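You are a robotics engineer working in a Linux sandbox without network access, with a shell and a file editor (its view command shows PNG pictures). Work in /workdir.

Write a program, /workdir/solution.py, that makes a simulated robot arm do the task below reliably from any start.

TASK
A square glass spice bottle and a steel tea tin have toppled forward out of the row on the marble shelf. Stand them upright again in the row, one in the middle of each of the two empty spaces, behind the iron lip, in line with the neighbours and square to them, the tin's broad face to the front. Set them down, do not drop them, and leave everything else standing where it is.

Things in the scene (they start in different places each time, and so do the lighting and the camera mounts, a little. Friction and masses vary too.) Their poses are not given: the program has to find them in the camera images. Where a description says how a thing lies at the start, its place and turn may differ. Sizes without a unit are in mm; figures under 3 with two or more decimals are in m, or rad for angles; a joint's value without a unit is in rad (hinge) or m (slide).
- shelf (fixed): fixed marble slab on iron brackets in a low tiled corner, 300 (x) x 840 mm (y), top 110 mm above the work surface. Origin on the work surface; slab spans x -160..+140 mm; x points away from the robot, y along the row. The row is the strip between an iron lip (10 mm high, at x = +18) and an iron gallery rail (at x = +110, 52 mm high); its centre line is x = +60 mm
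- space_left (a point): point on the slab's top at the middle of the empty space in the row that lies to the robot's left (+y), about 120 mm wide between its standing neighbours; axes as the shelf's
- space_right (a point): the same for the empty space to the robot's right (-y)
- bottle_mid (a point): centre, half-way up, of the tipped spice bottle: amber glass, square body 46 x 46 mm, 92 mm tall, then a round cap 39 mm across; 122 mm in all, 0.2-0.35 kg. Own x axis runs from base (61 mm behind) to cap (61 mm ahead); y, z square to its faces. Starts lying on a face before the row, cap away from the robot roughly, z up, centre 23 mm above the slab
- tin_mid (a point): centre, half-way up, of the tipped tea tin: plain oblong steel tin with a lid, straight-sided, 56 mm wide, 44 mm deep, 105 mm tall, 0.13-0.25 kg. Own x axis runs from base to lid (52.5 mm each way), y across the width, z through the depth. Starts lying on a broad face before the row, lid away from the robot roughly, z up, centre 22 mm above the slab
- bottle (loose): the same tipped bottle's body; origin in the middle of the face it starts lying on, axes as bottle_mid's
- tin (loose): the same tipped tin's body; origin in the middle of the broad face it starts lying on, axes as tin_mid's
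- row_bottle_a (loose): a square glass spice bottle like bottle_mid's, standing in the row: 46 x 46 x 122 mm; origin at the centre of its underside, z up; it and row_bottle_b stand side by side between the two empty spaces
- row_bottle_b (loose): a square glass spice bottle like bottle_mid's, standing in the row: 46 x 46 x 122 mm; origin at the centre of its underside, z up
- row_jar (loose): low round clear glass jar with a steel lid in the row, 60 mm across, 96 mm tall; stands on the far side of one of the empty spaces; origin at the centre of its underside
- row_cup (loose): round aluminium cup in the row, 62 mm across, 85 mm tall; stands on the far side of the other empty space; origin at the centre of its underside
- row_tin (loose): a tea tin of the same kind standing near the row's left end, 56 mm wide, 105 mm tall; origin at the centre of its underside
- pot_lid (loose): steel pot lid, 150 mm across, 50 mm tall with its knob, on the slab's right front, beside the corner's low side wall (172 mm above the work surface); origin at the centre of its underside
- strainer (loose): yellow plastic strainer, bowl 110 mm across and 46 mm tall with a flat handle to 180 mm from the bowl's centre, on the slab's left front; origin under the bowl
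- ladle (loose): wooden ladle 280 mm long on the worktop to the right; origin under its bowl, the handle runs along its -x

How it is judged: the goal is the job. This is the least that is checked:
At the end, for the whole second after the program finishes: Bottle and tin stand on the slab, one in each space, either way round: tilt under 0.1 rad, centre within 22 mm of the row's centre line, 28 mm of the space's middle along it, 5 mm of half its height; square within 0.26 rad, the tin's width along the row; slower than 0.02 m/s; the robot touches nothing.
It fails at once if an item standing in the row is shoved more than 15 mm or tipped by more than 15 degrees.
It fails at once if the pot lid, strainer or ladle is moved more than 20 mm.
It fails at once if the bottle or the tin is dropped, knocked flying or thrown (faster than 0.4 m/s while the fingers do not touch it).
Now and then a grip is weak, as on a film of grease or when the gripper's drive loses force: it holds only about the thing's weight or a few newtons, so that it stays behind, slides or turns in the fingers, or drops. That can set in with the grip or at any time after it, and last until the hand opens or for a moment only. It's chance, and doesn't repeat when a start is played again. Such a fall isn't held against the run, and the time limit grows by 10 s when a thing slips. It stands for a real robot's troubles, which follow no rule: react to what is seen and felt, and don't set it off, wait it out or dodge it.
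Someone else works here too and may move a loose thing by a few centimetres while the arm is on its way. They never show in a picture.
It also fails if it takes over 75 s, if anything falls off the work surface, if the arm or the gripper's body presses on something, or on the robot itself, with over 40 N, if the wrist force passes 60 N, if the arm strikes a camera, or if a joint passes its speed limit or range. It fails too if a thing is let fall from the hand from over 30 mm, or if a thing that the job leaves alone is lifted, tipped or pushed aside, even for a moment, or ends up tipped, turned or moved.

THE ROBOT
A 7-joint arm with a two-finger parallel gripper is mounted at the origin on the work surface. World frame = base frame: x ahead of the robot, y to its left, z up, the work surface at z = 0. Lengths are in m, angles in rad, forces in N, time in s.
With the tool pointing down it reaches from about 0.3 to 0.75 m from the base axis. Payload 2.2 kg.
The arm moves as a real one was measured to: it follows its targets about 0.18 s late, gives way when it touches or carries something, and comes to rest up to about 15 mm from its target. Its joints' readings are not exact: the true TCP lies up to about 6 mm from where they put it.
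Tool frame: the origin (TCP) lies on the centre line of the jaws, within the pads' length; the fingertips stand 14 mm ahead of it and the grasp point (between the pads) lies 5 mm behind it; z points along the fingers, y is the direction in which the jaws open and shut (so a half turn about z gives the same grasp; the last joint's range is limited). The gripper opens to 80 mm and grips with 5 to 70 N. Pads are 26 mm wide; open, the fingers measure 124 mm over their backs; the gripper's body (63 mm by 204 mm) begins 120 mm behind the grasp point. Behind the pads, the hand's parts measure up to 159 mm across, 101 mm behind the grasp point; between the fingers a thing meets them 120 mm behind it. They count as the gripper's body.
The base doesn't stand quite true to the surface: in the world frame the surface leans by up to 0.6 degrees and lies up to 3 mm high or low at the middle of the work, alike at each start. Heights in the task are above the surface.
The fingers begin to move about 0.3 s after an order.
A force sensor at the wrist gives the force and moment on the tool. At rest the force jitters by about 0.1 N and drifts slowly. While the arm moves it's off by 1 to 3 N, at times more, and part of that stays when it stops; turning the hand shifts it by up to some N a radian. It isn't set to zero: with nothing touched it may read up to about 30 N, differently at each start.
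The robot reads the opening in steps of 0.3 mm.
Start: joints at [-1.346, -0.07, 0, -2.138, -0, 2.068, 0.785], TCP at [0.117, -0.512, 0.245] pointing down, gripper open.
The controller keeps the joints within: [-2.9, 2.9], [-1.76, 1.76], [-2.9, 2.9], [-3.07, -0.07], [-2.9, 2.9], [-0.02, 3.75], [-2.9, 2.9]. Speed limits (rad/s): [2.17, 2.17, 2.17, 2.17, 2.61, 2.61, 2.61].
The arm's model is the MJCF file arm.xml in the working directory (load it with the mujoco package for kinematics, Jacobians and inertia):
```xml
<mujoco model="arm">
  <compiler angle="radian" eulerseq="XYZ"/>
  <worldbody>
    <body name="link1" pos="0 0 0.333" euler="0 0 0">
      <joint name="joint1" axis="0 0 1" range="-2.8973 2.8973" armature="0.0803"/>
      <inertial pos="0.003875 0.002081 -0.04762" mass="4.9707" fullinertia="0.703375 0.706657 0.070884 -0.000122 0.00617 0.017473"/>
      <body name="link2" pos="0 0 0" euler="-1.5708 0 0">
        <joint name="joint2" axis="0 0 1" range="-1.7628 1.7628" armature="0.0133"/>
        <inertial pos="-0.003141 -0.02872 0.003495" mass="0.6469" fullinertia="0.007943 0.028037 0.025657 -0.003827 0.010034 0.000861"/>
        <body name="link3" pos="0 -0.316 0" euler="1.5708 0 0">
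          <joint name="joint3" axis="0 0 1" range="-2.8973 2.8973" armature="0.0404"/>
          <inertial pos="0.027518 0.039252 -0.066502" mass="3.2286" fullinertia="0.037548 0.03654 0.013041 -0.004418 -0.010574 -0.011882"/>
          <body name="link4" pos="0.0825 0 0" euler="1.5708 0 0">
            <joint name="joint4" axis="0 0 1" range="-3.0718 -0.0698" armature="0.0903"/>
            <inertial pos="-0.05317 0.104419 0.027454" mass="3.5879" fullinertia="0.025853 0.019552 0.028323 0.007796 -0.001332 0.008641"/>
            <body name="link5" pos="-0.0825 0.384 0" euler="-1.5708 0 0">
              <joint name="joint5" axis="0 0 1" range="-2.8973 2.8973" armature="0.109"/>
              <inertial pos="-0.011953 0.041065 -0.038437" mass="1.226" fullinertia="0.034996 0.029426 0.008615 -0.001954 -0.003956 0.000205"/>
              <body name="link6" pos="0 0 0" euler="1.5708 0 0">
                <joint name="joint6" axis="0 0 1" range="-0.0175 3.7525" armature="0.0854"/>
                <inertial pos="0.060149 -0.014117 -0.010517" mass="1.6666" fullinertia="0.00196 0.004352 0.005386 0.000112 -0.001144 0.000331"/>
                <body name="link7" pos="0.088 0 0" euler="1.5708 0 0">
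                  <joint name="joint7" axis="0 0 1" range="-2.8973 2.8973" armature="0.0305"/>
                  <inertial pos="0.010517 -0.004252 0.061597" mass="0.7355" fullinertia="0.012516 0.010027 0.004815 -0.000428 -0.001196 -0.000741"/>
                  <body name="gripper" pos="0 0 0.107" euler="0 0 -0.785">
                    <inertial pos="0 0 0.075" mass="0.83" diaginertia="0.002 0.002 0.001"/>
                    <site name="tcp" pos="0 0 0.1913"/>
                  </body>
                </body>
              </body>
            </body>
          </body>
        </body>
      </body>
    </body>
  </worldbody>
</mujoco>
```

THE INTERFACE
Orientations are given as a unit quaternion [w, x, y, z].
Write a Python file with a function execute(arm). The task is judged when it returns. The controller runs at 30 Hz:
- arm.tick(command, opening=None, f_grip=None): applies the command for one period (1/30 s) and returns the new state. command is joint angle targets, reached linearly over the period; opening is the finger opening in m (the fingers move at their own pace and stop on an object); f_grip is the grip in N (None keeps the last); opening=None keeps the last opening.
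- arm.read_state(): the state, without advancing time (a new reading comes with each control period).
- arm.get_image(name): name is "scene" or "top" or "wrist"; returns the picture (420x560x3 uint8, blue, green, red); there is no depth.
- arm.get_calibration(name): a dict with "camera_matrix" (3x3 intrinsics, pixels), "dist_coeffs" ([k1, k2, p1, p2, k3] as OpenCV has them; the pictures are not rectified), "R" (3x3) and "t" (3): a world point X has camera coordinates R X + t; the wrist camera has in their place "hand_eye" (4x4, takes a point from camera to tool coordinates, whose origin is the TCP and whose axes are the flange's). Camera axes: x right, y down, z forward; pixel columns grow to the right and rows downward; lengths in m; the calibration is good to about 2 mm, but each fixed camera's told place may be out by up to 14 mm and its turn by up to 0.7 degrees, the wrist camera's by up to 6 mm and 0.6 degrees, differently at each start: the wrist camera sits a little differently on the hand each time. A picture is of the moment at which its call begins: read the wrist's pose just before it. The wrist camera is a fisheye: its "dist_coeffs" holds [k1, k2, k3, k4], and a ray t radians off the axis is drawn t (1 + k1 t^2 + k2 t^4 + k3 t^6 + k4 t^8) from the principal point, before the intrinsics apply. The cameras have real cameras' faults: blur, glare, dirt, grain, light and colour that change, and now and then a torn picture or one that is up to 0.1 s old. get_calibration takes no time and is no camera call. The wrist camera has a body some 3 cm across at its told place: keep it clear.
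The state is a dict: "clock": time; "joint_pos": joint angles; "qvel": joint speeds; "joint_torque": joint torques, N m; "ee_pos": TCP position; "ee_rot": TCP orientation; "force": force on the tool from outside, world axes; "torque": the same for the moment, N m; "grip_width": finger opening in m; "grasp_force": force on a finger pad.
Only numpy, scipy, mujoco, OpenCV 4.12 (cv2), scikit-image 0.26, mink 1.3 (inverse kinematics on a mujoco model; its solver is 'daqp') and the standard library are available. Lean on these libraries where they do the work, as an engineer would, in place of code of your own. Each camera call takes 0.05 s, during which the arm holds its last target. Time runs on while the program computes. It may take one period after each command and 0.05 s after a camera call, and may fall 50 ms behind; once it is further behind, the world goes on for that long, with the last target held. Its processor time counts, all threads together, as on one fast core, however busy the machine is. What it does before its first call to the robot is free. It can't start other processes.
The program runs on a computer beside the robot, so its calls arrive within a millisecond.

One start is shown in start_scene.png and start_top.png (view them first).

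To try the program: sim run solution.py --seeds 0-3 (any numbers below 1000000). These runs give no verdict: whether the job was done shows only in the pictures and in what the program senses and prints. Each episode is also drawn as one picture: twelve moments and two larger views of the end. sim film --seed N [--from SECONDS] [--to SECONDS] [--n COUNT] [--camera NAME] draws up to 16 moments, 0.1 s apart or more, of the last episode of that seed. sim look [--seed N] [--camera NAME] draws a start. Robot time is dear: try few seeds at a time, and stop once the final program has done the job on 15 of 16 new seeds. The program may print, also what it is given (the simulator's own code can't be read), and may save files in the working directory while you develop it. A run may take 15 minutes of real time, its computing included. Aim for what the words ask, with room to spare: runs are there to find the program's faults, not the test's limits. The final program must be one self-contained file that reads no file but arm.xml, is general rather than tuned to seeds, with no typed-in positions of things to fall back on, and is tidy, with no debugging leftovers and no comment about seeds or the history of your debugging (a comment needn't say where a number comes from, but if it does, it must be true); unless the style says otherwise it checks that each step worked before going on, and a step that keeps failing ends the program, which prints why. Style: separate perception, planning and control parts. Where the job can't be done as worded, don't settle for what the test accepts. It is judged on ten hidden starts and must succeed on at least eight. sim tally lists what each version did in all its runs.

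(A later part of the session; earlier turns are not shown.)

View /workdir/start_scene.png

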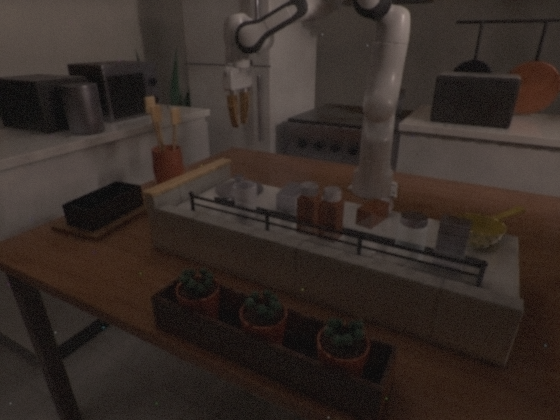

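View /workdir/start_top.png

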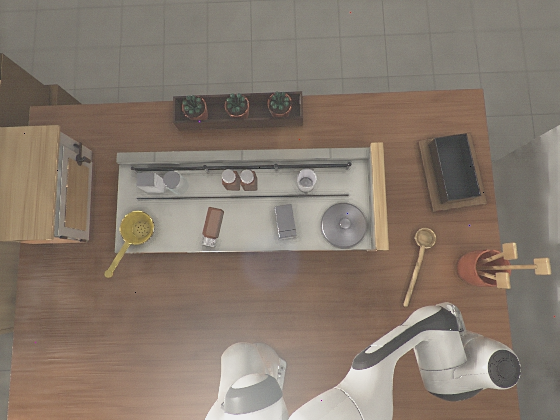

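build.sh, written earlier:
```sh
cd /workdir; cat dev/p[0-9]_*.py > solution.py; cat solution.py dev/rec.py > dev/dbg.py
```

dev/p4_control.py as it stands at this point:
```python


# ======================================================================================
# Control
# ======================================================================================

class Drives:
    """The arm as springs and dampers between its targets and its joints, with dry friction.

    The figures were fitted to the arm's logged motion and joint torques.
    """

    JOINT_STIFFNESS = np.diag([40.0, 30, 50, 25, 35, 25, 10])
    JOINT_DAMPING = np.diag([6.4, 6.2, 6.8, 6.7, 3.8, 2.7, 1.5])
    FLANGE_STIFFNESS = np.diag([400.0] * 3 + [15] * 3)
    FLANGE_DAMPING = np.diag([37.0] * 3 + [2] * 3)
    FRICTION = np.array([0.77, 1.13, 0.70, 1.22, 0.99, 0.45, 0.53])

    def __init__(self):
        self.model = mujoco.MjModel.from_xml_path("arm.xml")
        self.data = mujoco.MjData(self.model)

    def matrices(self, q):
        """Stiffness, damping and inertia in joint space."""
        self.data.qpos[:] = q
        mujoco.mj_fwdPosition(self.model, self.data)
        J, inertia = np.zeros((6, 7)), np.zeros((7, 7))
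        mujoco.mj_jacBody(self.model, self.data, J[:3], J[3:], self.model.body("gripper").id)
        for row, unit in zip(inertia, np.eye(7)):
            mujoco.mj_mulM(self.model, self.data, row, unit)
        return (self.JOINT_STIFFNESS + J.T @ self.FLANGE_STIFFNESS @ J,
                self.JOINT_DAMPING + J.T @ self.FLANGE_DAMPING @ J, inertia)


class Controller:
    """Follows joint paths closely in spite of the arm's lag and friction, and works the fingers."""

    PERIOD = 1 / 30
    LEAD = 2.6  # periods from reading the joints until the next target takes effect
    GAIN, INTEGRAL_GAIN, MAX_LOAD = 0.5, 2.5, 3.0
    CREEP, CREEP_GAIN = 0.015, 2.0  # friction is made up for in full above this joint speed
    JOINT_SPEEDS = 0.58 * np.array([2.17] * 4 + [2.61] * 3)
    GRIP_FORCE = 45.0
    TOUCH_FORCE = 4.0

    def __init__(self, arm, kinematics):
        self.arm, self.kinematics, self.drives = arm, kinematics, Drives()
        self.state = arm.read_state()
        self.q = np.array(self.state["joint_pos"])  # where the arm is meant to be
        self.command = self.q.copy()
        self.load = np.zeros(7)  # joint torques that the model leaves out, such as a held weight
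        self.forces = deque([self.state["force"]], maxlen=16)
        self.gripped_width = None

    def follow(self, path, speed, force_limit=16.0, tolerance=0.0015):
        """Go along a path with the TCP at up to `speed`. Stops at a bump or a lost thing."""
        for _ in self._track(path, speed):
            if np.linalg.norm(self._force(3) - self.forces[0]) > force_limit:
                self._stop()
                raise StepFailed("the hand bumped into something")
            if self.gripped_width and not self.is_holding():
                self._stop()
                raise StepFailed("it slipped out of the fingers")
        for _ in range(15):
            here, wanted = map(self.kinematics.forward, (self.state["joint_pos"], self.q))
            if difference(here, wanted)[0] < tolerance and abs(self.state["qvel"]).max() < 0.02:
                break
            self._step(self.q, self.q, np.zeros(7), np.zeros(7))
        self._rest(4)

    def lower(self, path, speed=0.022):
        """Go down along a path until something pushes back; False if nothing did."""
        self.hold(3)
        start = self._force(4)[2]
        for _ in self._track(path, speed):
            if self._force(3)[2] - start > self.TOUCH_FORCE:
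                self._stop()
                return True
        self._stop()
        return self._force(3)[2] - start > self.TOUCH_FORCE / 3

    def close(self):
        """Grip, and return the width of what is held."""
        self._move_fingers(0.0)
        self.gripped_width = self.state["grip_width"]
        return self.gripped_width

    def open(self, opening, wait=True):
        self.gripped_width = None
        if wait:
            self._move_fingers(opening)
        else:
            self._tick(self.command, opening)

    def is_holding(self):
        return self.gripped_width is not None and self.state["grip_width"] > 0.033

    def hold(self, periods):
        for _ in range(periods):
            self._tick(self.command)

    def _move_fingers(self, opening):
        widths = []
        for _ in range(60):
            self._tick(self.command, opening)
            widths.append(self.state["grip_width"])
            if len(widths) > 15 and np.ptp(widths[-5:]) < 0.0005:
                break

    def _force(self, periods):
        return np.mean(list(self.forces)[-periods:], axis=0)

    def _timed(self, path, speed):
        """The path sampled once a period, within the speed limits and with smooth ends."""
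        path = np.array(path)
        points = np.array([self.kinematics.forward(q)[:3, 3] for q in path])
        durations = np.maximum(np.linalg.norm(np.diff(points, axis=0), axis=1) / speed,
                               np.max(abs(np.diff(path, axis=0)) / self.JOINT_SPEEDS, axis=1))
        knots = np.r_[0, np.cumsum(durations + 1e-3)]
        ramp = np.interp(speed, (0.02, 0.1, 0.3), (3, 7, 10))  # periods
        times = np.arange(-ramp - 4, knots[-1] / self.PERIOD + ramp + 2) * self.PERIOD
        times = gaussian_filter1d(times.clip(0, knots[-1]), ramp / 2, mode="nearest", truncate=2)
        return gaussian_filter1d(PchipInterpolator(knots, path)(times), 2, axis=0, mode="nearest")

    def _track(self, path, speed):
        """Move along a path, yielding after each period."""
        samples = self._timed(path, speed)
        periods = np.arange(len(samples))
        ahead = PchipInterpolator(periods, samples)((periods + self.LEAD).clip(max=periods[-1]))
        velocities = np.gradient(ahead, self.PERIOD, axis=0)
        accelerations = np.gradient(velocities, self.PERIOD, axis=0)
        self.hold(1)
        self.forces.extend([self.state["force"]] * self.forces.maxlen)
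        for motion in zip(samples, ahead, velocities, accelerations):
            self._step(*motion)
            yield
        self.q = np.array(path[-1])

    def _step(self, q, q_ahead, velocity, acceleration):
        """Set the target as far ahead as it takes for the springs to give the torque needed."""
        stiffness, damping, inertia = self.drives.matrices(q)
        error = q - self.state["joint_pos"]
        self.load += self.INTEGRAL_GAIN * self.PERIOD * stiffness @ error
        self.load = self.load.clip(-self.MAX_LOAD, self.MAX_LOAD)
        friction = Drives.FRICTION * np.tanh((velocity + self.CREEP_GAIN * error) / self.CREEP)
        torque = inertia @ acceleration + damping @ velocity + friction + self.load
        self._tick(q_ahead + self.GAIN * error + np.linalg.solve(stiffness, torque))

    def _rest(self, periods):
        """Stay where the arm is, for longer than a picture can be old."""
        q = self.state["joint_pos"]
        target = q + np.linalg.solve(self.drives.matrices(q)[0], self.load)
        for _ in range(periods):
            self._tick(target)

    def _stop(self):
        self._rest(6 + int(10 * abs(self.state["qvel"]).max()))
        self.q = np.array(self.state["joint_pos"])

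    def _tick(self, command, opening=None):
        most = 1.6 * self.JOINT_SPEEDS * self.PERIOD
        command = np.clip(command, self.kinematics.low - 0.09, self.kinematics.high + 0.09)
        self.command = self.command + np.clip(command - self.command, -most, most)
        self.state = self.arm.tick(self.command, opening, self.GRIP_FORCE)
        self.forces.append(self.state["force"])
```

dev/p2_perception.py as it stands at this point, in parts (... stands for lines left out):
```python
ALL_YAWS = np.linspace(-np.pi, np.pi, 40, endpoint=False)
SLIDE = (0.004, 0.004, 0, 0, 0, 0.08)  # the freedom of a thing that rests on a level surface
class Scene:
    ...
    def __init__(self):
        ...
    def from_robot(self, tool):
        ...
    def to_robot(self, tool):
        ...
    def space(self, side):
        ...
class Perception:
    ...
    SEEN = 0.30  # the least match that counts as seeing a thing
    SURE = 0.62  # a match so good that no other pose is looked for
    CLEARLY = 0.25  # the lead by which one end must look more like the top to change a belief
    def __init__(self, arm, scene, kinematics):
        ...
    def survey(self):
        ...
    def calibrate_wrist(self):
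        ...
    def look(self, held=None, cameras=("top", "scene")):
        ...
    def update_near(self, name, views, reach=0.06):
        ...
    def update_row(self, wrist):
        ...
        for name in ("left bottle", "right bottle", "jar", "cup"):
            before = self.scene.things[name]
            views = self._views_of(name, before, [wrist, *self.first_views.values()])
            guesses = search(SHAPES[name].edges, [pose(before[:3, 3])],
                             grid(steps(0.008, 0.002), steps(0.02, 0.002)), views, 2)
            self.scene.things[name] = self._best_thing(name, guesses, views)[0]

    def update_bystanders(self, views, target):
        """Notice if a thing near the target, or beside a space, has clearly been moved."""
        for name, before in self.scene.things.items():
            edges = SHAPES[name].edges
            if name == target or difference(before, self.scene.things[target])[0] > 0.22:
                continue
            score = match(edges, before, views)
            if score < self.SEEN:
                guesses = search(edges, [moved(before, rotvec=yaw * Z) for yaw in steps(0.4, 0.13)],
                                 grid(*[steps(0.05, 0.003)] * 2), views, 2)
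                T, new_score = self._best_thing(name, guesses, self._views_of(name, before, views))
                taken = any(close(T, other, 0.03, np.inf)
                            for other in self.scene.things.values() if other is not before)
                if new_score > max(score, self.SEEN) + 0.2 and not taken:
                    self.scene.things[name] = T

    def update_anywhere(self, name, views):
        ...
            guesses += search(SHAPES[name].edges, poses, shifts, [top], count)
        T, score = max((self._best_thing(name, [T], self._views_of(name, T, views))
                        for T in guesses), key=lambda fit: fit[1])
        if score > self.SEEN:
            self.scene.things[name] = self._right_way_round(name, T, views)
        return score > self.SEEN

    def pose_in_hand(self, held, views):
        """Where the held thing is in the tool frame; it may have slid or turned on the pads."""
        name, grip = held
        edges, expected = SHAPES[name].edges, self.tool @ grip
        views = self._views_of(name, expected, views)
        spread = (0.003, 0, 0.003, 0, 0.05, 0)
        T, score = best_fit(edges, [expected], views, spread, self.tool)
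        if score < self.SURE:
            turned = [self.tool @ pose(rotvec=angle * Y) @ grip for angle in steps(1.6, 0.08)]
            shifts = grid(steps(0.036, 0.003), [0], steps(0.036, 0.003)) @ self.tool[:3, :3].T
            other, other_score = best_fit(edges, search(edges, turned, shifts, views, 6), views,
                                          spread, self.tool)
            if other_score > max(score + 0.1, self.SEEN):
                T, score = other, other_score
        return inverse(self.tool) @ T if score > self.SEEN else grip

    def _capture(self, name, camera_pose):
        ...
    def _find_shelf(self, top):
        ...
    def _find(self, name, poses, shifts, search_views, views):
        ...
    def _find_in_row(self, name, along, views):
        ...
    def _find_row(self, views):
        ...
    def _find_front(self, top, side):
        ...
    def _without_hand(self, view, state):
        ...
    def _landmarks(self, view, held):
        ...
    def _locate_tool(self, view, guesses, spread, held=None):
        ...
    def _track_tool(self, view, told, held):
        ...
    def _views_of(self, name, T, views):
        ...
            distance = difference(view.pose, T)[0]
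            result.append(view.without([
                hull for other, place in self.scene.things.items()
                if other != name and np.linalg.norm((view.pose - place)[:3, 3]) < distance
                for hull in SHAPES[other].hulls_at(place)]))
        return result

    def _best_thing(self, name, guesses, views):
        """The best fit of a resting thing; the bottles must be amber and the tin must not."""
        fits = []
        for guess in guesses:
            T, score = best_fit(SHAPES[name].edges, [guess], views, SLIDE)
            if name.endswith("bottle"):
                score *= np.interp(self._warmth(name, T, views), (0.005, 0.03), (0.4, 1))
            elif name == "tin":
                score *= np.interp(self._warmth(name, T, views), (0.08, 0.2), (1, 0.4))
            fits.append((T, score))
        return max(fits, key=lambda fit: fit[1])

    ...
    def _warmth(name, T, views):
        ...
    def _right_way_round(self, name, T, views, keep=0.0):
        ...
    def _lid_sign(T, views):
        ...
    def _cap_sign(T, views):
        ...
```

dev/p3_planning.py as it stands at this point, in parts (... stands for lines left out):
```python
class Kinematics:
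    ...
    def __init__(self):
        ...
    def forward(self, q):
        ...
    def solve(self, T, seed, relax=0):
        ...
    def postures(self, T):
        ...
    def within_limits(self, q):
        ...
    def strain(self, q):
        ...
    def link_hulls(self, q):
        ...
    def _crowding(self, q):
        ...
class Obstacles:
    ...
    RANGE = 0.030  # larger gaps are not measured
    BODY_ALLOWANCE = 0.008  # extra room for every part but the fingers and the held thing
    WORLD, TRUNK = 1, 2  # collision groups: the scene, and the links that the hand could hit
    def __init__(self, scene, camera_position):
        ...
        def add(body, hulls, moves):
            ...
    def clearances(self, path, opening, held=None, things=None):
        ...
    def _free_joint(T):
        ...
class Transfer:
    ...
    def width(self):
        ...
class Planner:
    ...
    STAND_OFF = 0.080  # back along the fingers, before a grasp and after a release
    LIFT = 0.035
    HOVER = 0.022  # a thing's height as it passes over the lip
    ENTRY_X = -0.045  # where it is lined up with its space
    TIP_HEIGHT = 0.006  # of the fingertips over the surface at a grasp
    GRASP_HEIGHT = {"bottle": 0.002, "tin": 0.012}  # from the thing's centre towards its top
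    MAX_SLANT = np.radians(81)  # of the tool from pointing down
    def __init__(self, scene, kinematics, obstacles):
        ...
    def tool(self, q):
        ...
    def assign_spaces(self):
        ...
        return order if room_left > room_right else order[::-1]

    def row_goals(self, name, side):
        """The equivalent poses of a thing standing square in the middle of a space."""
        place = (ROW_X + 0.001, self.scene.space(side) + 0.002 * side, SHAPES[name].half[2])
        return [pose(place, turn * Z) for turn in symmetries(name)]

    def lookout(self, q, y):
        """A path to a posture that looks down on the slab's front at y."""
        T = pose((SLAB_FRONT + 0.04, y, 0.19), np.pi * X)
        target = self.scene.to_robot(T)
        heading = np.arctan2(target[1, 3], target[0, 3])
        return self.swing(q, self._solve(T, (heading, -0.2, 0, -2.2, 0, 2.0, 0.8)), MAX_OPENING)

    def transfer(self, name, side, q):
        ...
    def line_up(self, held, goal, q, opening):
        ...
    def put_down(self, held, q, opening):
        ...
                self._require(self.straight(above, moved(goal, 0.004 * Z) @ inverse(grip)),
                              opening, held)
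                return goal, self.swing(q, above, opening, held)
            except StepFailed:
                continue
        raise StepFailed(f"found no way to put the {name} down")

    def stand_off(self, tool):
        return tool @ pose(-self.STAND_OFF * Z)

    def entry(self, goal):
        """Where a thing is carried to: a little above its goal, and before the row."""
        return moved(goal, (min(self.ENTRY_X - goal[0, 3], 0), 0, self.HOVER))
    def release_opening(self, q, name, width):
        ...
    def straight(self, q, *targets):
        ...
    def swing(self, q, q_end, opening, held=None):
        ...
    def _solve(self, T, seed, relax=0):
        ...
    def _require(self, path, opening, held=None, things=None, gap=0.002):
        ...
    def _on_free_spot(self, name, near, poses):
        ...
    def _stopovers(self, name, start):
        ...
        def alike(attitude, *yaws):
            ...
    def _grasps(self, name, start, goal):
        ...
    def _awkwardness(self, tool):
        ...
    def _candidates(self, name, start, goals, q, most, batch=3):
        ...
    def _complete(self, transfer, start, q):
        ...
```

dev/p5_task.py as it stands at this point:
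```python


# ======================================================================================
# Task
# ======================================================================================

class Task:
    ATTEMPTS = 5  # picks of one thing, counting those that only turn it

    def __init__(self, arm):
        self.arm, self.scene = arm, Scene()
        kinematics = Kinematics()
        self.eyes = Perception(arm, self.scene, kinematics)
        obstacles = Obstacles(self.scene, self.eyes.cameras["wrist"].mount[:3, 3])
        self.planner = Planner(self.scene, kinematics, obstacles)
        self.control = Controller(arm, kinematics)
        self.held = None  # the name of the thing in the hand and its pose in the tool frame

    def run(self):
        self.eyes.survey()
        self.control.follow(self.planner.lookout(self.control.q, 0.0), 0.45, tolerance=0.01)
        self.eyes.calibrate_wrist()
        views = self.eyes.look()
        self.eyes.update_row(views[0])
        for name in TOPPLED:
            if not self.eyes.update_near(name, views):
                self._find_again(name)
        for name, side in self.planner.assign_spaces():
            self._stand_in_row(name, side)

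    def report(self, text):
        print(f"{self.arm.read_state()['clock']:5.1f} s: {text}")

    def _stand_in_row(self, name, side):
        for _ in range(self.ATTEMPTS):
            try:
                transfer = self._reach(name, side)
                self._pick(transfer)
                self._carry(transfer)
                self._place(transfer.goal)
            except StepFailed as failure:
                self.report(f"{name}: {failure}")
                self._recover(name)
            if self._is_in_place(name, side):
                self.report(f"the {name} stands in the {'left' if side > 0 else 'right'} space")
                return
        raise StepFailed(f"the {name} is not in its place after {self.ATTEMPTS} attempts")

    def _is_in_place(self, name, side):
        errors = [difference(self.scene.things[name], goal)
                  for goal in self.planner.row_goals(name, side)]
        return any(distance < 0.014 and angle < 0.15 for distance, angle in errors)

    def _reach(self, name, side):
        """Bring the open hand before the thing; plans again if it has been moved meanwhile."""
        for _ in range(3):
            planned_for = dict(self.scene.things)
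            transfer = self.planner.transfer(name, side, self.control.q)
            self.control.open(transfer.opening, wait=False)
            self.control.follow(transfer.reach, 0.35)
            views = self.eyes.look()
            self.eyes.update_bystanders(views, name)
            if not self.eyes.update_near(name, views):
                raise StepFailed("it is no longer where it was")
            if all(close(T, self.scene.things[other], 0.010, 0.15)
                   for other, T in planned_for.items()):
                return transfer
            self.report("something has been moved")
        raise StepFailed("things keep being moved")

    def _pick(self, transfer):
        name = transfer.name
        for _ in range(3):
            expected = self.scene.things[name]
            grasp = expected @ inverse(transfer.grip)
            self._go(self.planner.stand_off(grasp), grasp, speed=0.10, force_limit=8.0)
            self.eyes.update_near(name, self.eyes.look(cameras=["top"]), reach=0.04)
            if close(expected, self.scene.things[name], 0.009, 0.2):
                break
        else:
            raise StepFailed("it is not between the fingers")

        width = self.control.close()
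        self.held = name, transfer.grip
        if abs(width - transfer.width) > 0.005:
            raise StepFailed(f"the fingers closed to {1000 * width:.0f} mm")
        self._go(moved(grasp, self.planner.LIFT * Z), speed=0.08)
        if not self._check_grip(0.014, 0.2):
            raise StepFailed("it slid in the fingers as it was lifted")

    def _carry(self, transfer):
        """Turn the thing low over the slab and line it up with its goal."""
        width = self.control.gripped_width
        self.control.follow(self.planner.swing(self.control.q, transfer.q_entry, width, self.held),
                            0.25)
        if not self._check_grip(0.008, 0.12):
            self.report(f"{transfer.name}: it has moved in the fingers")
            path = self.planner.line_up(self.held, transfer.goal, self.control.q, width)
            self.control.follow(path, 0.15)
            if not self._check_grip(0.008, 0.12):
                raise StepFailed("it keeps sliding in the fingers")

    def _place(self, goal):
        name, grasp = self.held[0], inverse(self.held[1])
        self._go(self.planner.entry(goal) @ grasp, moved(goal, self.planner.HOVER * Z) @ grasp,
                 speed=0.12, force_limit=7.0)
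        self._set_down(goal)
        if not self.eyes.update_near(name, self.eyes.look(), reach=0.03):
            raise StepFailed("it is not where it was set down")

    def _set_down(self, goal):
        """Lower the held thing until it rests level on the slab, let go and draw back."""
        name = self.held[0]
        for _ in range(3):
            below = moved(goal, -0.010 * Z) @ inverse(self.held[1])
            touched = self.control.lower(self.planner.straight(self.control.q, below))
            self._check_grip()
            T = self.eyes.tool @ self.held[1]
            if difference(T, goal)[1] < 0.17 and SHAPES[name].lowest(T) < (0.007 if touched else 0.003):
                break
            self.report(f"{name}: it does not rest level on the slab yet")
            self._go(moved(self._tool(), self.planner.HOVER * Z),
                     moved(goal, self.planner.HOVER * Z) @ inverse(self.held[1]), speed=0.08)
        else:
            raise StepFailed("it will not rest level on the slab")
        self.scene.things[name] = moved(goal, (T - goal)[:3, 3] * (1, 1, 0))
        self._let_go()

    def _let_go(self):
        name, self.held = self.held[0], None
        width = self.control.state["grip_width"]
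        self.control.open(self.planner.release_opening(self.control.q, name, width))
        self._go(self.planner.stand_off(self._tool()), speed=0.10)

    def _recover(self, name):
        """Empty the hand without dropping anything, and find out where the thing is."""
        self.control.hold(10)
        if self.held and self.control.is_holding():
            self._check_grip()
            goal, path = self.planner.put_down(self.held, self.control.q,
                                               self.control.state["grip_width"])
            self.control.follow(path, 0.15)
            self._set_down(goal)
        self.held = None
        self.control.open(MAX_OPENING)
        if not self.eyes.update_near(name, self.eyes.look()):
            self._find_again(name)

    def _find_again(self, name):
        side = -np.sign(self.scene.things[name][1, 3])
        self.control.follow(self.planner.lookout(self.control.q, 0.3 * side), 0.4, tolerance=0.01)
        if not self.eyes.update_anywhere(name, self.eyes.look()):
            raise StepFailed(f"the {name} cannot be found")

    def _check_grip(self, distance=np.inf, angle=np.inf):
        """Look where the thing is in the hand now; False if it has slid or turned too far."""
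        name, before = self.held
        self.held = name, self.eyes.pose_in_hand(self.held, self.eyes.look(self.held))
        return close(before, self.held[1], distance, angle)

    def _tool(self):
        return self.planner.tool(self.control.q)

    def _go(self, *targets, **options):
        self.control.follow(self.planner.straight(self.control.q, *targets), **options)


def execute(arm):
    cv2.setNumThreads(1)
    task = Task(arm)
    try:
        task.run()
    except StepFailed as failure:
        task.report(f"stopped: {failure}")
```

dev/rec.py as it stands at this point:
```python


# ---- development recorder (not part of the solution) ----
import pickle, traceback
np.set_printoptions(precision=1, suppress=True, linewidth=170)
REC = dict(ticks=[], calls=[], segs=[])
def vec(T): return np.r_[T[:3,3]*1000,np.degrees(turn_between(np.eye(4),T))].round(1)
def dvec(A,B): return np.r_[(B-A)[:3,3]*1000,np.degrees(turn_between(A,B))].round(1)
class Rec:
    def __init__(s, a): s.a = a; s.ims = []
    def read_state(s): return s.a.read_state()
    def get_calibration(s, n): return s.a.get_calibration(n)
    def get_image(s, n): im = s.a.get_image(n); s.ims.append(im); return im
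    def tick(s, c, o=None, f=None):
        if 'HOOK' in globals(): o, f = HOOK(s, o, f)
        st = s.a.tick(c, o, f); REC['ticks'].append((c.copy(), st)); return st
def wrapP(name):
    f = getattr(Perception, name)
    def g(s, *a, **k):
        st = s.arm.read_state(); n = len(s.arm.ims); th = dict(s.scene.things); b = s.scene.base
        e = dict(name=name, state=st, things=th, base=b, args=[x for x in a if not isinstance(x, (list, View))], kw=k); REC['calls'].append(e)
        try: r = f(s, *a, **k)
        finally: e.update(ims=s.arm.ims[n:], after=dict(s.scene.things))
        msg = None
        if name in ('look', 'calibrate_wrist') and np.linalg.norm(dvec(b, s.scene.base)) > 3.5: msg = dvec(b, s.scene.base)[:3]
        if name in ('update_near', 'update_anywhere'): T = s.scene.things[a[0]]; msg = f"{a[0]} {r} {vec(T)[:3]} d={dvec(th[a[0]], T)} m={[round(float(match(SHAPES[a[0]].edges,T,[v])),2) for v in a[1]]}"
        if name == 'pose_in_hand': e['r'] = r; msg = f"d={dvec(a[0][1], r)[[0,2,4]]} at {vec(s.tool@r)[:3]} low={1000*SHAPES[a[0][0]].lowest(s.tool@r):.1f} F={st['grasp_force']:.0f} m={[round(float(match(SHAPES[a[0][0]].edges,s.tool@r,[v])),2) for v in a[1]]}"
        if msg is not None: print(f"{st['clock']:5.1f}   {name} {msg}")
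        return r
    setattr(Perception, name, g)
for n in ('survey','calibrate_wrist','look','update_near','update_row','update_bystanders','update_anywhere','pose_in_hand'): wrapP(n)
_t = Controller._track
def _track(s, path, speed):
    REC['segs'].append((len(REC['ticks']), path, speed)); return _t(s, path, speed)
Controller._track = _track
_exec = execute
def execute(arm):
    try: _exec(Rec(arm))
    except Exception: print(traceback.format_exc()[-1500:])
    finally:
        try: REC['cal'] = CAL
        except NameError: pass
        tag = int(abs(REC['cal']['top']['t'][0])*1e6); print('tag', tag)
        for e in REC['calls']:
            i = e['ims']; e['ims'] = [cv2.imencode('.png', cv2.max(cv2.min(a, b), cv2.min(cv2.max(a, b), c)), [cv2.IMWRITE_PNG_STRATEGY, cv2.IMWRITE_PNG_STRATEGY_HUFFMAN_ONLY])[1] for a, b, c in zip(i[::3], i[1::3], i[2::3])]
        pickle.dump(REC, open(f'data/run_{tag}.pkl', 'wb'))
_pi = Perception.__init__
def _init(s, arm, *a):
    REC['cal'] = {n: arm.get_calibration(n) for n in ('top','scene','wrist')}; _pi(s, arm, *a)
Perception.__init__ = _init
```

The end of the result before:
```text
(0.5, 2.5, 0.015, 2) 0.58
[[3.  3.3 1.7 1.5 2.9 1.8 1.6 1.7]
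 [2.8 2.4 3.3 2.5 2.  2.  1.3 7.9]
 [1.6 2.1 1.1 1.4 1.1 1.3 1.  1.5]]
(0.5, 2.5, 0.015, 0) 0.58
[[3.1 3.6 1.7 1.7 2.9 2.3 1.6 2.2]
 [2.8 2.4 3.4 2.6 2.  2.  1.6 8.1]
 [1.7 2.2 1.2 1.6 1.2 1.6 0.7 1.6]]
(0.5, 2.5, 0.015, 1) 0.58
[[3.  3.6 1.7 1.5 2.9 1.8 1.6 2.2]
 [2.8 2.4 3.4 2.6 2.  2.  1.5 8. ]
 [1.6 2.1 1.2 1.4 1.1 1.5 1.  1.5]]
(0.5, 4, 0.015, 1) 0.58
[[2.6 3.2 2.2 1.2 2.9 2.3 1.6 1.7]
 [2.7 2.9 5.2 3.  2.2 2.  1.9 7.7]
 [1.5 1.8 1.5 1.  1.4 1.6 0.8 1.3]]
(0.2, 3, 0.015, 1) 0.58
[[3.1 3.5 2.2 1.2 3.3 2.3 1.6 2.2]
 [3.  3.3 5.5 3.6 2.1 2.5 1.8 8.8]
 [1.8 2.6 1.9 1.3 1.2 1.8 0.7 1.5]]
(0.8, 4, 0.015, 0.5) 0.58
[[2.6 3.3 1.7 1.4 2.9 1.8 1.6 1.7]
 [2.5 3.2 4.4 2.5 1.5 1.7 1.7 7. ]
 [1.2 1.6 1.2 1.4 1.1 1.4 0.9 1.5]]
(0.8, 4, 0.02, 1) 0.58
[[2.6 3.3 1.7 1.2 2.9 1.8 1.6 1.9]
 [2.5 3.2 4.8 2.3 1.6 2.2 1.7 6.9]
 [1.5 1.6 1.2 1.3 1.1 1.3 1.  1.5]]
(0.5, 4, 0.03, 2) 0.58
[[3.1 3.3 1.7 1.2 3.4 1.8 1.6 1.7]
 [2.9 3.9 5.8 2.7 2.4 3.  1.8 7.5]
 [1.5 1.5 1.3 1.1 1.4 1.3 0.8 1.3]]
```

```bash
cd /workdir; python3 - <<'E'
def sub(f,*prs):
    s=open(f).read()
    for a,b in prs:
        assert a in s,(f,a); s=s.replace(a,b)
    open(f,'w').write(s)
def between(f,a,b,new):
    s=open(f).read();i=s.index(a);j=s.index(b,i);open(f,'w').write(s[:i]+new+s[j:])
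open('dev/ed.py','w').write('''def sub(f,*prs):
    s=open(f).read()
    for a,b in prs:
        assert a in s,(f,a); s=s.replace(a,b)
    open(f,'w').write(s)
def between(f,a,b,new):
    s=open(f).read();i=s.index(a);j=s.index(b,i);open(f,'w').write(s[:i]+new+s[j:])
''')
sub('dev/p4_control.py',("= 0.5, 2.5, 3.0","= 0.6, 2.5, 3.5"),
("        self.forces = deque","        self.empty_load = self.load\n        self.forces = deque"),
('''        self.gripped_width = self.state["grip_width"]
        return self.gripped_width''','''        self.gripping, self.empty_load = True, self.load.copy()
        return self.width'''),
('''        self.gripped_width = None
        if wait:''','''        if self.gripping:
            self.gripping, self.load = False, self.empty_load
        if wait:'''),
("self.gripped_width = None\n","self.gripping = False\n\n    @property\n    def width(self):\n        return self.state[\"grip_width\"]\n"),
("if self.gripped_width and","if self.gripping and"),
('''self.gripped_width is not None and self.state["grip_width"] > 0.033
''','''self.gripping and self.width > 0.033

    def grips_firmly(self):
        return self.is_holding() and self.state["grasp_force"] > self.GRIP_FORCE / 3
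'''),('widths.append(self.state["grip_width"])','widths.append(self.width)'))
between('dev/p2_perception.py','    def update_bystanders','    def pose_in_hand','''    def notice_move(self, name, views):
        """Update a thing that should have stayed put, but only if it has clearly been moved."""
        edges, before = SHAPES[name].edges, self.scene.things[name]
        score = max(match(edges, before, [view]) for view in views)
        if score > self.SEEN + 0.1:
            return
        views = self._views_of(name, before, views)
        guesses = search(edges, [moved(before, rotvec=yaw * Z) for yaw in steps(0.4, 0.13)],
                         grid(*[steps(0.05, 0.003)] * 2), views, 2)
        T, new_score = self._best_thing(name, guesses, views)
        taken = any(close(T, other, 0.04, np.inf)
                    for other in self.scene.things.values() if other is not before)
        if new_score > max(score, self.SEEN) + 0.2 and not taken:
            self.scene.things[name] = T

    def update_anywhere(self, name, views):
        """Find a fallen thing on the slab, on the ironwork or on the worktop; False if not seen."""
        others = [hull for other, T in self.scene.things.items() if other != name
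                  for hull in SHAPES[other].hulls_at(T)]
        views = [view.discounting(SHELF.edges) for view in views]
        edges, top = SHAPES[name].edges, views[1].without(others, grow=0)
        along = self.scene.things[name][1, 3] + steps(0.22, 0.005)
        level = resting_poses(name, ALL_YAWS)
        leaning = [pose(rotvec=yaw * Z) @ pose(rotvec=lean * Y)
                   for yaw in steps(0.3, 0.15) for lean in steps(1.7, 0.12)]
        leaning = [moved(T, -SHAPES[name].lowest(T) * Z) for T in leaning]
        cases = [  # poses, range of x, height of the surface, freedom, guesses, handicap
            (level, (SLAB_FRONT, RAIL_X), 0, SLIDE, 10, 0),
            (level, (SLAB_FRONT - 0.2, SLAB_FRONT), -SLAB_HEIGHT, SLIDE, 3, 0),
            (leaning, (LIP_X - 0.05, RAIL_X), 0, (0.004, 0.004, 0.002, 0, 0.08, 0.08), 4, 0.07)]
        fits = []
        for poses, xs, height, freedom, count, handicap in cases:
            shifts = grid(np.arange(*xs, 0.005), along, [height])
            for guess in search(edges, poses, shifts, [top], count):
                T, score = self._best_thing(name, [guess], self._views_of(name, guess, views),
                                            freedom)
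                fits.append((T, score - handicap))
        T, score = max(fits, key=lambda fit: fit[1])
        if score > self.SEEN:
            lying = abs(T[2, 2]) < 0.2
            self.scene.things[name] = (self._right_way_round(name, T, views)
                                       if lying or name == "tin" else T)
        return score > self.SEEN

''')
sub('dev/p2_perception.py',("def _best_thing(self, name, guesses, views):","def _best_thing(self, name, guesses, views, freedom=SLIDE):"),("[guess], views, SLIDE)","[guess], views, freedom)"))
sub('dev/p3_planning.py',('''    def stand_off(''','''    def withdraw(self, q):
        """A path back along the fingers, or upwards as far as the arm cannot draw back."""
        tool = self.tool(q)
        for share in (1, 0.5, 0.25):
            back = tool @ pose(-share * self.STAND_OFF * Z)
            try:
                return self.straight(q, back, moved(back, (1 - share) * self.STAND_OFF * Z))
            except StepFailed:
                continue
        return self.straight(q, moved(tool, self.LIFT * Z))

    def stand_off('''))
between('dev/p5_task.py','    def run(','    def _check_grip','''    def run(self):
        self._survey()
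        spaces = self.planner.assign_spaces()
        for name, side in spaces:
            self._stand_in_row(name, side)
        for name, side in spaces[:-1]:
            self.eyes.notice_move(name, self.eyes.look())
            self._stand_in_row(name, side)
        self.report("the bottle and the tin stand in the row")

    def report(self, text):
        print(f"{self.arm.read_state()['clock']:5.1f} s: {text}")

    def _survey(self):
        self.eyes.survey()
        self.control.follow(self.planner.lookout(self.control.q, 0.0), 0.45, tolerance=0.01)
        self.eyes.calibrate_wrist()
        views = self.eyes.look()
        self.eyes.update_row(views[0])
        for name in [name for name in TOPPLED if not self.eyes.update_near(name, views)]:
            self._find_again(name)

    def _stand_in_row(self, name, side):
        for attempt in itertools.count():
            if any(close(self.scene.things[name], goal, 0.014, 0.15)
                   for goal in self.planner.row_goals(name, side)):
                return
            if attempt == self.ATTEMPTS:
                raise StepFailed(f"the {name} is not in its place after {attempt} attempts")
            try:
                transfer = self._reach(name, side)
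                self._pick(transfer)
                self._carry(transfer)
                self._place(transfer.goal)
            except StepFailed as failure:
                self.report(f"{name}: {failure}")
                self._recover(name)

    def _reach(self, name, side):
        """Bring the open hand before the thing; plans again if it has been moved meanwhile."""
        for _ in range(3):
            planned_for = dict(self.scene.things)
            transfer = self.planner.transfer(name, side, self.control.q)
            self.control.open(transfer.opening, wait=False)
            self.control.follow(transfer.reach, 0.35, tolerance=0.004)
            views = self.eyes.look()
            if not self.eyes.update_near(name, views):
                raise StepFailed("it is no longer where it was")
            for other, T in planned_for.items():
                if other != name and close(T, planned_for[name], 0.22, np.inf):
                    self.eyes.notice_move(other, views)
            if all(close(T, self.scene.things[other], 0.010, 0.15)
                   for other, T in planned_for.items()):
                return transfer
            self.report("something has been moved")
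        raise StepFailed("things keep being moved")

    def _pick(self, transfer):
        name = transfer.name
        expected = self.scene.things[name]
        grasp = expected @ inverse(transfer.grip)
        self._go(grasp @ pose(-0.7 * self.planner.STAND_OFF * Z), grasp, speed=0.09, force_limit=8.0)
        self.eyes.update_near(name, self.eyes.look(cameras=["top"]), reach=0.04)
        if not close(expected, self.scene.things[name], 0.010, 0.2):
            raise StepFailed("it is not squarely between the fingers")

        seen = inverse(self.eyes.tool) @ self.scene.things[name]
        width = self.control.close()
        if abs(width - transfer.width) > 0.005 or not self.control.grips_firmly():
            raise StepFailed(f"the fingers closed to {1000 * width:.0f} mm "
                             f"with {self.control.state['grasp_force']:.0f} N")
        self.held = name, moved(transfer.grip, (seen - transfer.grip)[:3, 3] * (1, 0, 1))
        self._go(moved(self._tool(), self.planner.LIFT * Z), speed=0.07, tolerance=0.004)
        if not self._check_grip(0.010, 0.17):
            raise StepFailed("it slid in the fingers as it was lifted")

    def _carry(self, transfer):
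        """Turn the thing low over the slab and line it up with its goal."""
        control = self.control
        control.follow(self.planner.swing(control.q, transfer.q_entry, control.width, self.held),
                       0.25, tolerance=0.003)
        if not self._check_grip(0.008, 0.12):
            self.report(f"{transfer.name}: it has moved in the fingers")
            control.follow(self.planner.line_up(self.held, transfer.goal, control.q, control.width),
                           0.15)
            if not self._check_grip(0.008, 0.12):
                raise StepFailed("it keeps sliding in the fingers")
        if not control.grips_firmly():
            raise StepFailed("the grip is too weak to take it over the lip")

    def _place(self, goal):
        name, grasp = self.held[0], inverse(self.held[1])
        entry, above = self.planner.entry(goal), moved(goal, self.planner.HOVER * Z)
        self._go(moved(entry, 0.2 * (above - entry)[:3, 3]) @ grasp, above @ grasp,
                 speed=0.11, force_limit=7.0)
        self._set_down(goal)
        if not self.eyes.update_near(name, self.eyes.look(), reach=0.03):
            raise StepFailed("it is not where it was set down")

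    def _set_down(self, goal):
        """Lower the held thing until it rests level on the slab, let go and draw back."""
        name = self.held[0]
        for _ in range(3):
            below = moved(goal, -0.010 * Z) @ inverse(self.held[1])
            touched = self.control.lower(self.planner.straight(self.control.q, below))
            self._check_grip()
            T = self.scene.things[name]
            if close(T, goal, np.inf, 0.15) and SHAPES[name].lowest(T) < (0.007 if touched else 0.003):
                break
            self.report(f"{name}: it does not rest level on the slab yet")
            self._go(moved(self._tool(), self.planner.HOVER / 2 * Z),
                     moved(goal, self.planner.HOVER * Z) @ inverse(self.held[1]), speed=0.08)
        else:
            raise StepFailed("it will not rest level on the slab")
        self.scene.things[name] = moved(goal, (T - goal)[:3, 3] * (1, 1, 0))
        self._let_go(name)

    def _let_go(self, name):
        self.held = None
        if self.control.gripping:
            self.control.open(self.planner.release_opening(self.control.q, name, self.control.width))
        self.control.follow(self.planner.withdraw(self.control.q), 0.09, tolerance=0.005)

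    def _recover(self, name):
        """Empty the hand without dropping anything, and find out where the thing is."""
        self.control.hold(3)
        fell = self.held and not self.control.is_holding()
        if self.held and not fell:
            try:
                self._put_down()
            except StepFailed as failure:
                self.report(f"{name}: {failure}")
                fell = True
                if self.control.is_holding():
                    self.control.lower(self.planner.to_slab(self.held, self.control.q))
                self._let_go(name)
        else:
            self._let_go(name)
        if fell or not self.eyes.update_near(name, self.eyes.look()):
            self._find_again(name)

    def _put_down(self):
        """Set the held thing down before the row, to grip it afresh."""
        self._check_grip()
        goal, path = self.planner.put_down(self.held, self.control.q, self.control.width)
        self.control.follow(path, 0.15, tolerance=0.004)
        self._set_down(goal)

    def _find_again(self, name):
        """Move out of the top camera's way and search the whole neighbourhood."""
        y = self.scene.things[name][1, 3]
        self.control.follow(self.planner.lookout(self.control.q, y - np.copysign(0.27, y),
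                                                 self.control.width), 0.4, tolerance=0.01)
        if not self.eyes.update_anywhere(name, self.eyes.look()):
            raise StepFailed(f"the {name} cannot be found")

''')
sub('dev/p5_task.py',('''        return close(before''','''        self.scene.things[name] = self.eyes.tool @ self.held[1]
        self.control.hold(1)
        if not self.control.is_holding():
            raise StepFailed("it slipped out of the fingers")
        return close(before'''))
sub('dev/p3_planning.py',("def lookout(self, q, y):","def lookout(self, q, y, opening=MAX_OPENING):"),("0.8)), MAX_OPENING)","0.8)), opening)"))
sub('dev/rec.py',("'update_bystanders',","'notice_move',"),("        if name == 'pose_in_hand'","        if name == 'notice_move' and th[a[0]] is not s.scene.things[a[0]]: msg = (a[0], dvec(th[a[0]], s.scene.things[a[0]]))\n        if name == 'update_row': msg = np.round([1000*s.scene.space(k) for k in (1,-1)],1), max(abs(dvec(th[k], T)[:2]).max() for k, T in s.scene.things.items())\n        if name == 'pose_in_hand'"),(">" " 3.5: msg","> 4: msg"))
E
sh dev/build.sh; time sim run dev/dbg.py --seeds 0,3,4,22
```

```text
seed 0: ran (45.89 s, 2.01 s of it while the program computed)
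  peaks (forces smoothed over 0.04 s; joint_speed as a share of its limit): {'wrist_N': 3.74, 'joint_speed': 0.61}
  printed:
      3.7   calibrate_wrist [ 6.2 15.3 -0. ]
      4.4   update_row (array([ 116.3, -116.7]), np.float64(3.0))
      4.5   update_near bottle True [ -82.6 -100.7   23. ] d=[ 1.4 -0.7  0.   0.   0.   0.3] m=[0.86, 0.73, 0.29]
      4.5   update_near tin True [-94.6  19.4  22. ] d=[-0.8 -1.1  0.  -0.  -0.   1. ] m=[0.74, 0.0, 0.4]
      6.4   look [-1.5 -5.1 -2.7]
      6.9   update_near tin True [-93.8  20.3  22. ] d=[ 0.8  0.9  0.  -0.   0.  -0.9] m=[0.78, 0.72, 0.36]
      8.8   update_near tin True [-94.7  20.7  22. ] d=[-0.9  0.4  0.   0.   0.   1.5] m=[0.49, 0.68]
     11.3   pose_in_hand d=[-1.8  1.4 -0.3] at [-93.6  18.9  57.1] low=34.8 F=45 m=[0.57, 0.69, 0.26]
     14.3   pose_in_hand d=[-1.   1.1  0.6] at [-47.1 113.5  73. ] low=20.1 F=45 m=[0.64, 0.51, 0.39]
     18.6   pose_in_hand d=[ 6.4 12.7 13.2] at [ 80.  122.6  47.2] low=-9.1 F=45 m=[0.91, 0.71, 0.14]
     18.7 s: tin: it does not rest level on the slab yet
     22.7   pose_in_hand d=[ 1.1 -1.3 -0. ] at [ 64.9 120.4  48.8] low=-3.8 F=45 m=[0.75, 0.24, 0.0]
     25.6   update_near tin True [ 66.3 120.   52.5] d=[ 1.4 -0.3  0.   0.   0.   1.4] m=[0.5, 0.36, 0.12]
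     28.2   look [ 4.7 -2.3  0.5]
     28.6   update_near bottle True [ -82.  -100.6   23. ] d=[ 0.6  0.1  0.   0.   0.  -0. ] m=[0.75, 0.79, 0.29]
     30.7   update_near bottle True [ -82.4 -100.7   23. ] d=[-0.4 -0.1  0.  -0.  -0.   0.3] m=[0.71, 0.91]
     33.2   pose_in_hand d=[-1.4  1.4 -1.2] at [ -81.5 -101.3   55.7] low=31.8 F=45 m=[0.69, 0.73, 0.22]
     36.8   pose_in_hand d=[ 1.8 -0.6  0.4] at [ -41.4 -122.7   79.8] low=18.1 F=45 m=[0.55, 0.59, 0.09]
     40.9   pose_in_hand d=[ 0.4  1.  -0.1] at [  61.6 -115.2   59.2] low=-2.1 F=45 m=[0.71, 0.68, 0.22]
     43.8   update_near bottle True [  62.  -114.9   61. ] d=[ 0.4  0.3  0.   0.   0.  -0.8] m=[0.64, 0.75, 0.38]
     44.2 s: the bottle and the tin stand in the row
    tag 112226
seed 3: ran (41.37 s, 1.73 s of it while the program computed)
  peaks (forces smoothed over 0.04 s; joint_speed as a share of its limit): {'wrist_N': 3.63, 'joint_speed': 0.59}
  printed:
      4.4   update_row (array([ 114.7, -116.2]), np.float64(2.3))
      4.5   update_near bottle True [-78.1 -95.1  23. ] d=[-0.2 -0.2  0.  -0.  -0.  -0.8] m=[0.8, 0.82, 0.39]
      4.5   update_near tin True [-79.6  -2.1  22. ] d=[ 1.4 -0.7  0.   0.   0.   0.3] m=[0.82, 0.0, 0.35]
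      6.8   look [-0.6 -4.2 -2.4]
      7.2   update_near tin True [-79.   -0.1  22. ] d=[ 0.5  2.   0.  -0.  -0.   0.7] m=[0.88, 0.71, 0.38]
      9.2   update_near tin True [-79.5   0.5  22. ] d=[-0.4  0.6  0.   0.  -0.  -0.5] m=[0.86, 0.6]
     11.6   pose_in_hand d=[-0.2 -0.1 -1.2] at [-80.4  -0.6  57.2] low=33.9 F=45 m=[0.89, 0.58, 0.23]
     14.8   pose_in_hand d=[ 0.2  0.2 -0.1] at [-43.6 112.2  75.1] low=22.4 F=45 m=[0.85, 0.53, 0.32]
     19.0   pose_in_hand d=[-0.5  1.4  0.6] at [ 64.6 118.5  52.7] low=-0.1 F=45 m=[0.82, 0.4, 0.29]
     22.0   update_near tin True [ 64.7 120.7  52.5] d=[0.2 2.2 0.  0.  0.  0. ] m=[0.62, 0.47, 0.4]
     24.4   update_near bottle True [-78.4 -94.1  23. ] d=[-0.2  1.   0.  -0.   0.  -0.4] m=[0.64, 0.78, 0.4]
     26.4   update_near bottle True [-75.7 -94.   23. ] d=[ 2.7  0.1  0.   0.  -0.  -0.1] m=[0.5, 0.84]
     28.9   pose_in_hand d=[-0.6 -0.4  1.3] at [-75.2 -95.6  58.8] low=34.3 F=45 m=[0.7, 0.8, 0.43]
     32.3   pose_in_hand d=[-0.2  1.  -0.8] at [ -44.3 -118.1   75.5] low=14.1 F=45 m=[0.62, 0.75, 0.35]
     36.2   pose_in_hand d=[-1.1  1.7 -0.4] at [  63.1 -117.3   59.3] low=-1.8 F=45 m=[0.61, 0.58, 0.14]
     39.3   update_near bottle True [  62.8 -116.3   61. ] d=[-0.3  0.9  0.   0.   0.  -0. ] m=[0.63, 0.68, 0.35]
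     39.8 s: the bottle and the tin stand in the row
    tag 111430
seed 4: ran (59.46 s, 2.33 s of it while the program computed)
  peaks (forces smoothed over 0.04 s; joint_speed as a share of its limit): {'wrist_N': 4.28, 'joint_speed': 0.58}
  printed:
      4.0   calibrate_wrist [-15.7  21.5   1.4]
      4.7   update_row (array([ 118.6, -119. ]), np.float64(2.7))
      4.8   update_near bottle True [-84.8 -82.4  23. ] d=[-0.4  0.5  0.  -0.  -0.  -0.8] m=[0.8, 0.79, 0.35]
      4.8   update_near tin True [-80.6 195.6  22. ] d=[-2.  -1.1  0.   0.   0.   1.4] m=[0.71, 0.16, 0.33]
      7.8   look [ 0.9 -4.7 -3.8]
      8.3   update_near bottle True [-83.5 -82.8  23. ] d=[ 1.3 -0.3  0.   0.   0.   0.5] m=[0.67, 0.84, 0.29]
     10.2   update_near bottle True [-84.2 -83.2  23. ] d=[-0.8 -0.4  0.   0.  -0.   0.9] m=[0.74, 0.86]
     12.6   pose_in_hand d=[-1.2  0.9 -0.6] at [-86.2 -82.9  54.2] low=30.8 F=45 m=[0.77, 0.77, 0.27]
     15.7   pose_in_hand d=[-1.1  1.4  2.5] at [ -36.7 -126.3   82. ] low=20.0 F=45 m=[0.78, 0.58, 0.06]
     15.7 s: bottle: a straight move passes too near a singularity
     16.3   pose_in_hand d=[-0.6  0.7  1.1] at [ -35.8 -126.3   82. ] low=19.6 F=45 m=[0.78, 0.59, 0.05]
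     19.8   pose_in_hand d=[ 2.5 -1.4 -5.2] at [ -67.8 -133.    62.6] low=-0.5 F=45 m=[0.83, 0.68, 0.11]
     22.8   update_near bottle True [ -66.9 -132.1   61. ] d=[ 0.9  0.9  0.  -0.   0.   2.3] m=[0.61, 0.81, 0.27]
     25.4   look [-1.8  5.8  0.2]
     25.8   update_near bottle True [ -70.1 -132.5   61. ] d=[-3.3 -0.4  0.   0.  -0.  -1.8] m=[0.71, 0.0, 0.34]
     27.8   update_near bottle True [ -70.2 -133.4   61. ] d=[-0.1 -0.9  0.  -0.   0.   0.1] m=[0.69, 0.0]
     30.4   pose_in_hand d=[-0.7  1.9 -0.4] at [ -71.7 -131.6   93.3] low=32.2 F=45 m=[0.63, 0.0, 0.29]
     32.2   pose_in_hand d=[-0.5  1.2  0.3] at [ -47.4 -114.    79. ] low=17.9 F=45 m=[0.64, 0.0, 0.2]
     36.5   pose_in_hand d=[-0.6  1.   0.6] at [  62.6 -118.    56.3] low=-5.0 F=45 m=[0.68, 0.0, 0.13]
     39.4   update_near bottle True [  63.4 -119.    61. ] d=[ 0.9 -1.   0.   0.   0.   0.7] m=[0.58, 0.0, 0.35]
     41.8   look [-6.1 -5.1  1.3]
     42.3   update_near tin True [-79.9 194.3  22. ] d=[ 0.7 -1.3  0.  -0.  -0.  -2. ] m=[0.9, 0.62, 0.41]
     44.3   update_near tin True [-80.2 194.7  22. ] d=[-0.4  0.3  0.   0.   0.   0.4] m=[0.85, 0.54]
     46.7   pose_in_hand d=[ 1.8 -0.9  1.6] at [-78.7 194.1  59.1] low=35.4 F=45 m=[0.92, 0.54, 0.28]
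     49.9   pose_in_hand d=[-1.3  0.7 -2. ] at [-48.7 113.5  75.2] low=22.4 F=45 m=[0.78, 0.45, 0.36]
     54.2   pose_in_hand d=[ 2.5 -1.5  3. ] at [ 60.  124.4  51.5] low=-2.0 F=45 m=[0.7, 0.36, 0.4]
     57.2   update_near tin True [ 63.3 124.8  52.5] d=[3.3 0.4 0.  0.  0.  1.9] m=[0.67, 0.48, 0.45]
     57.7 s: the bottle and the tin stand in the row
    tag 99862
seed 22: ran (41.33 s, 1.97 s of it while the program computed)
  peaks (forces smoothed over 0.04 s; joint_speed as a share of its limit): {'wrist_N': 4.38, 'joint_speed': 0.58}
  printed:
      3.7   calibrate_wrist [-4.3  9.2  2.5]
      4.4   update_row (array([ 113.1, -116.6]), np.float64(1.6))
      4.5   update_near bottle True [-83.9 157.5  23. ] d=[-1.6  0.5  0.  -0.  -0.  -1.4] m=[0.75, 0.4, 0.46]
      4.5   update_near tin True [-77.1 -92.4  22. ] d=[-0.2 -1.1  0.   0.   0.   1.1] m=[0.79, 0.81, 0.16]
      6.7   look [ 2.  -3.3 -1.6]
      7.2   update_near tin True [-76.2 -92.5  22. ] d=[ 0.9 -0.2  0.   0.  -0.  -0.3] m=[0.84, 0.76, 0.16]
      9.2   update_near tin True [-77.1 -93.4  22. ] d=[-0.8 -0.8  0.   0.  -0.  -0.8] m=[0.83, 0.59]
     11.5   pose_in_hand d=[ 0.2  0.1 -0.6] at [-76.9 -94.6  58.2] low=35.9 F=45 m=[0.86, 0.45, 0.18]
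     14.2   pose_in_hand d=[0.3 0.1 0.2] at [ -42.9 -125.1   71. ] low=17.9 F=45 m=[0.58, 0.58, 0.26]
     18.4   pose_in_hand d=[-1.7  2.   0.1] at [  63.1 -120.4   53.5] low=0.6 F=45 m=[0.63, 0.67, 0.25]
     21.3   update_near tin True [  63.6 -118.2   52.5] d=[ 0.4  2.2  0.   0.   0.  -0.6] m=[0.81, 0.77, 0.41]
     24.5   update_near bottle True [-82.6 156.2  23. ] d=[ 1.3 -1.4  0.   0.  -0.   2.4] m=[0.67, 0.84, 0.37]
     26.5   update_near bottle True [-82.4 158.   23. ] d=[ 0.2  1.8  0.   0.  -0.  -1. ] m=[0.5, 0.84]
     29.1   pose_in_hand d=[ 0.  -0.6  1.2] at [-83.3 158.6  57.8] low=33.2 F=45 m=[0.6, 0.65, 0.34]
     32.3   pose_in_hand d=[-0.5  1.3 -0.9] at [-51.3 115.9  81.7] low=20.5 F=45 m=[0.55, 0.86, 0.53]
     36.3   pose_in_hand d=[-0.7  1.7  0. ] at [ 64.  116.9  61. ] low=-0.3 F=45 m=[0.6, 0.81, 0.07]
     39.3   update_near bottle True [ 64.  117.3  61. ] d=[-0.   0.4  0.   0.   0.   1.9] m=[0.69, 0.81, 0.41]
     39.7 s: the bottle and the tin stand in the row
    tag 93182
seed 0 drawn, picture: /workdir/pics/film_8_0.png
seed 3 drawn, picture: /workdir/pics/film_8_3.png
seed 4 drawn, picture: /workdir/pics/film_8_4.png
seed 22 drawn, picture: /workdir/pics/film_8_22.png
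4 run

real	3m45.157s
user	0m0.056s
sys	0m0.016s
```

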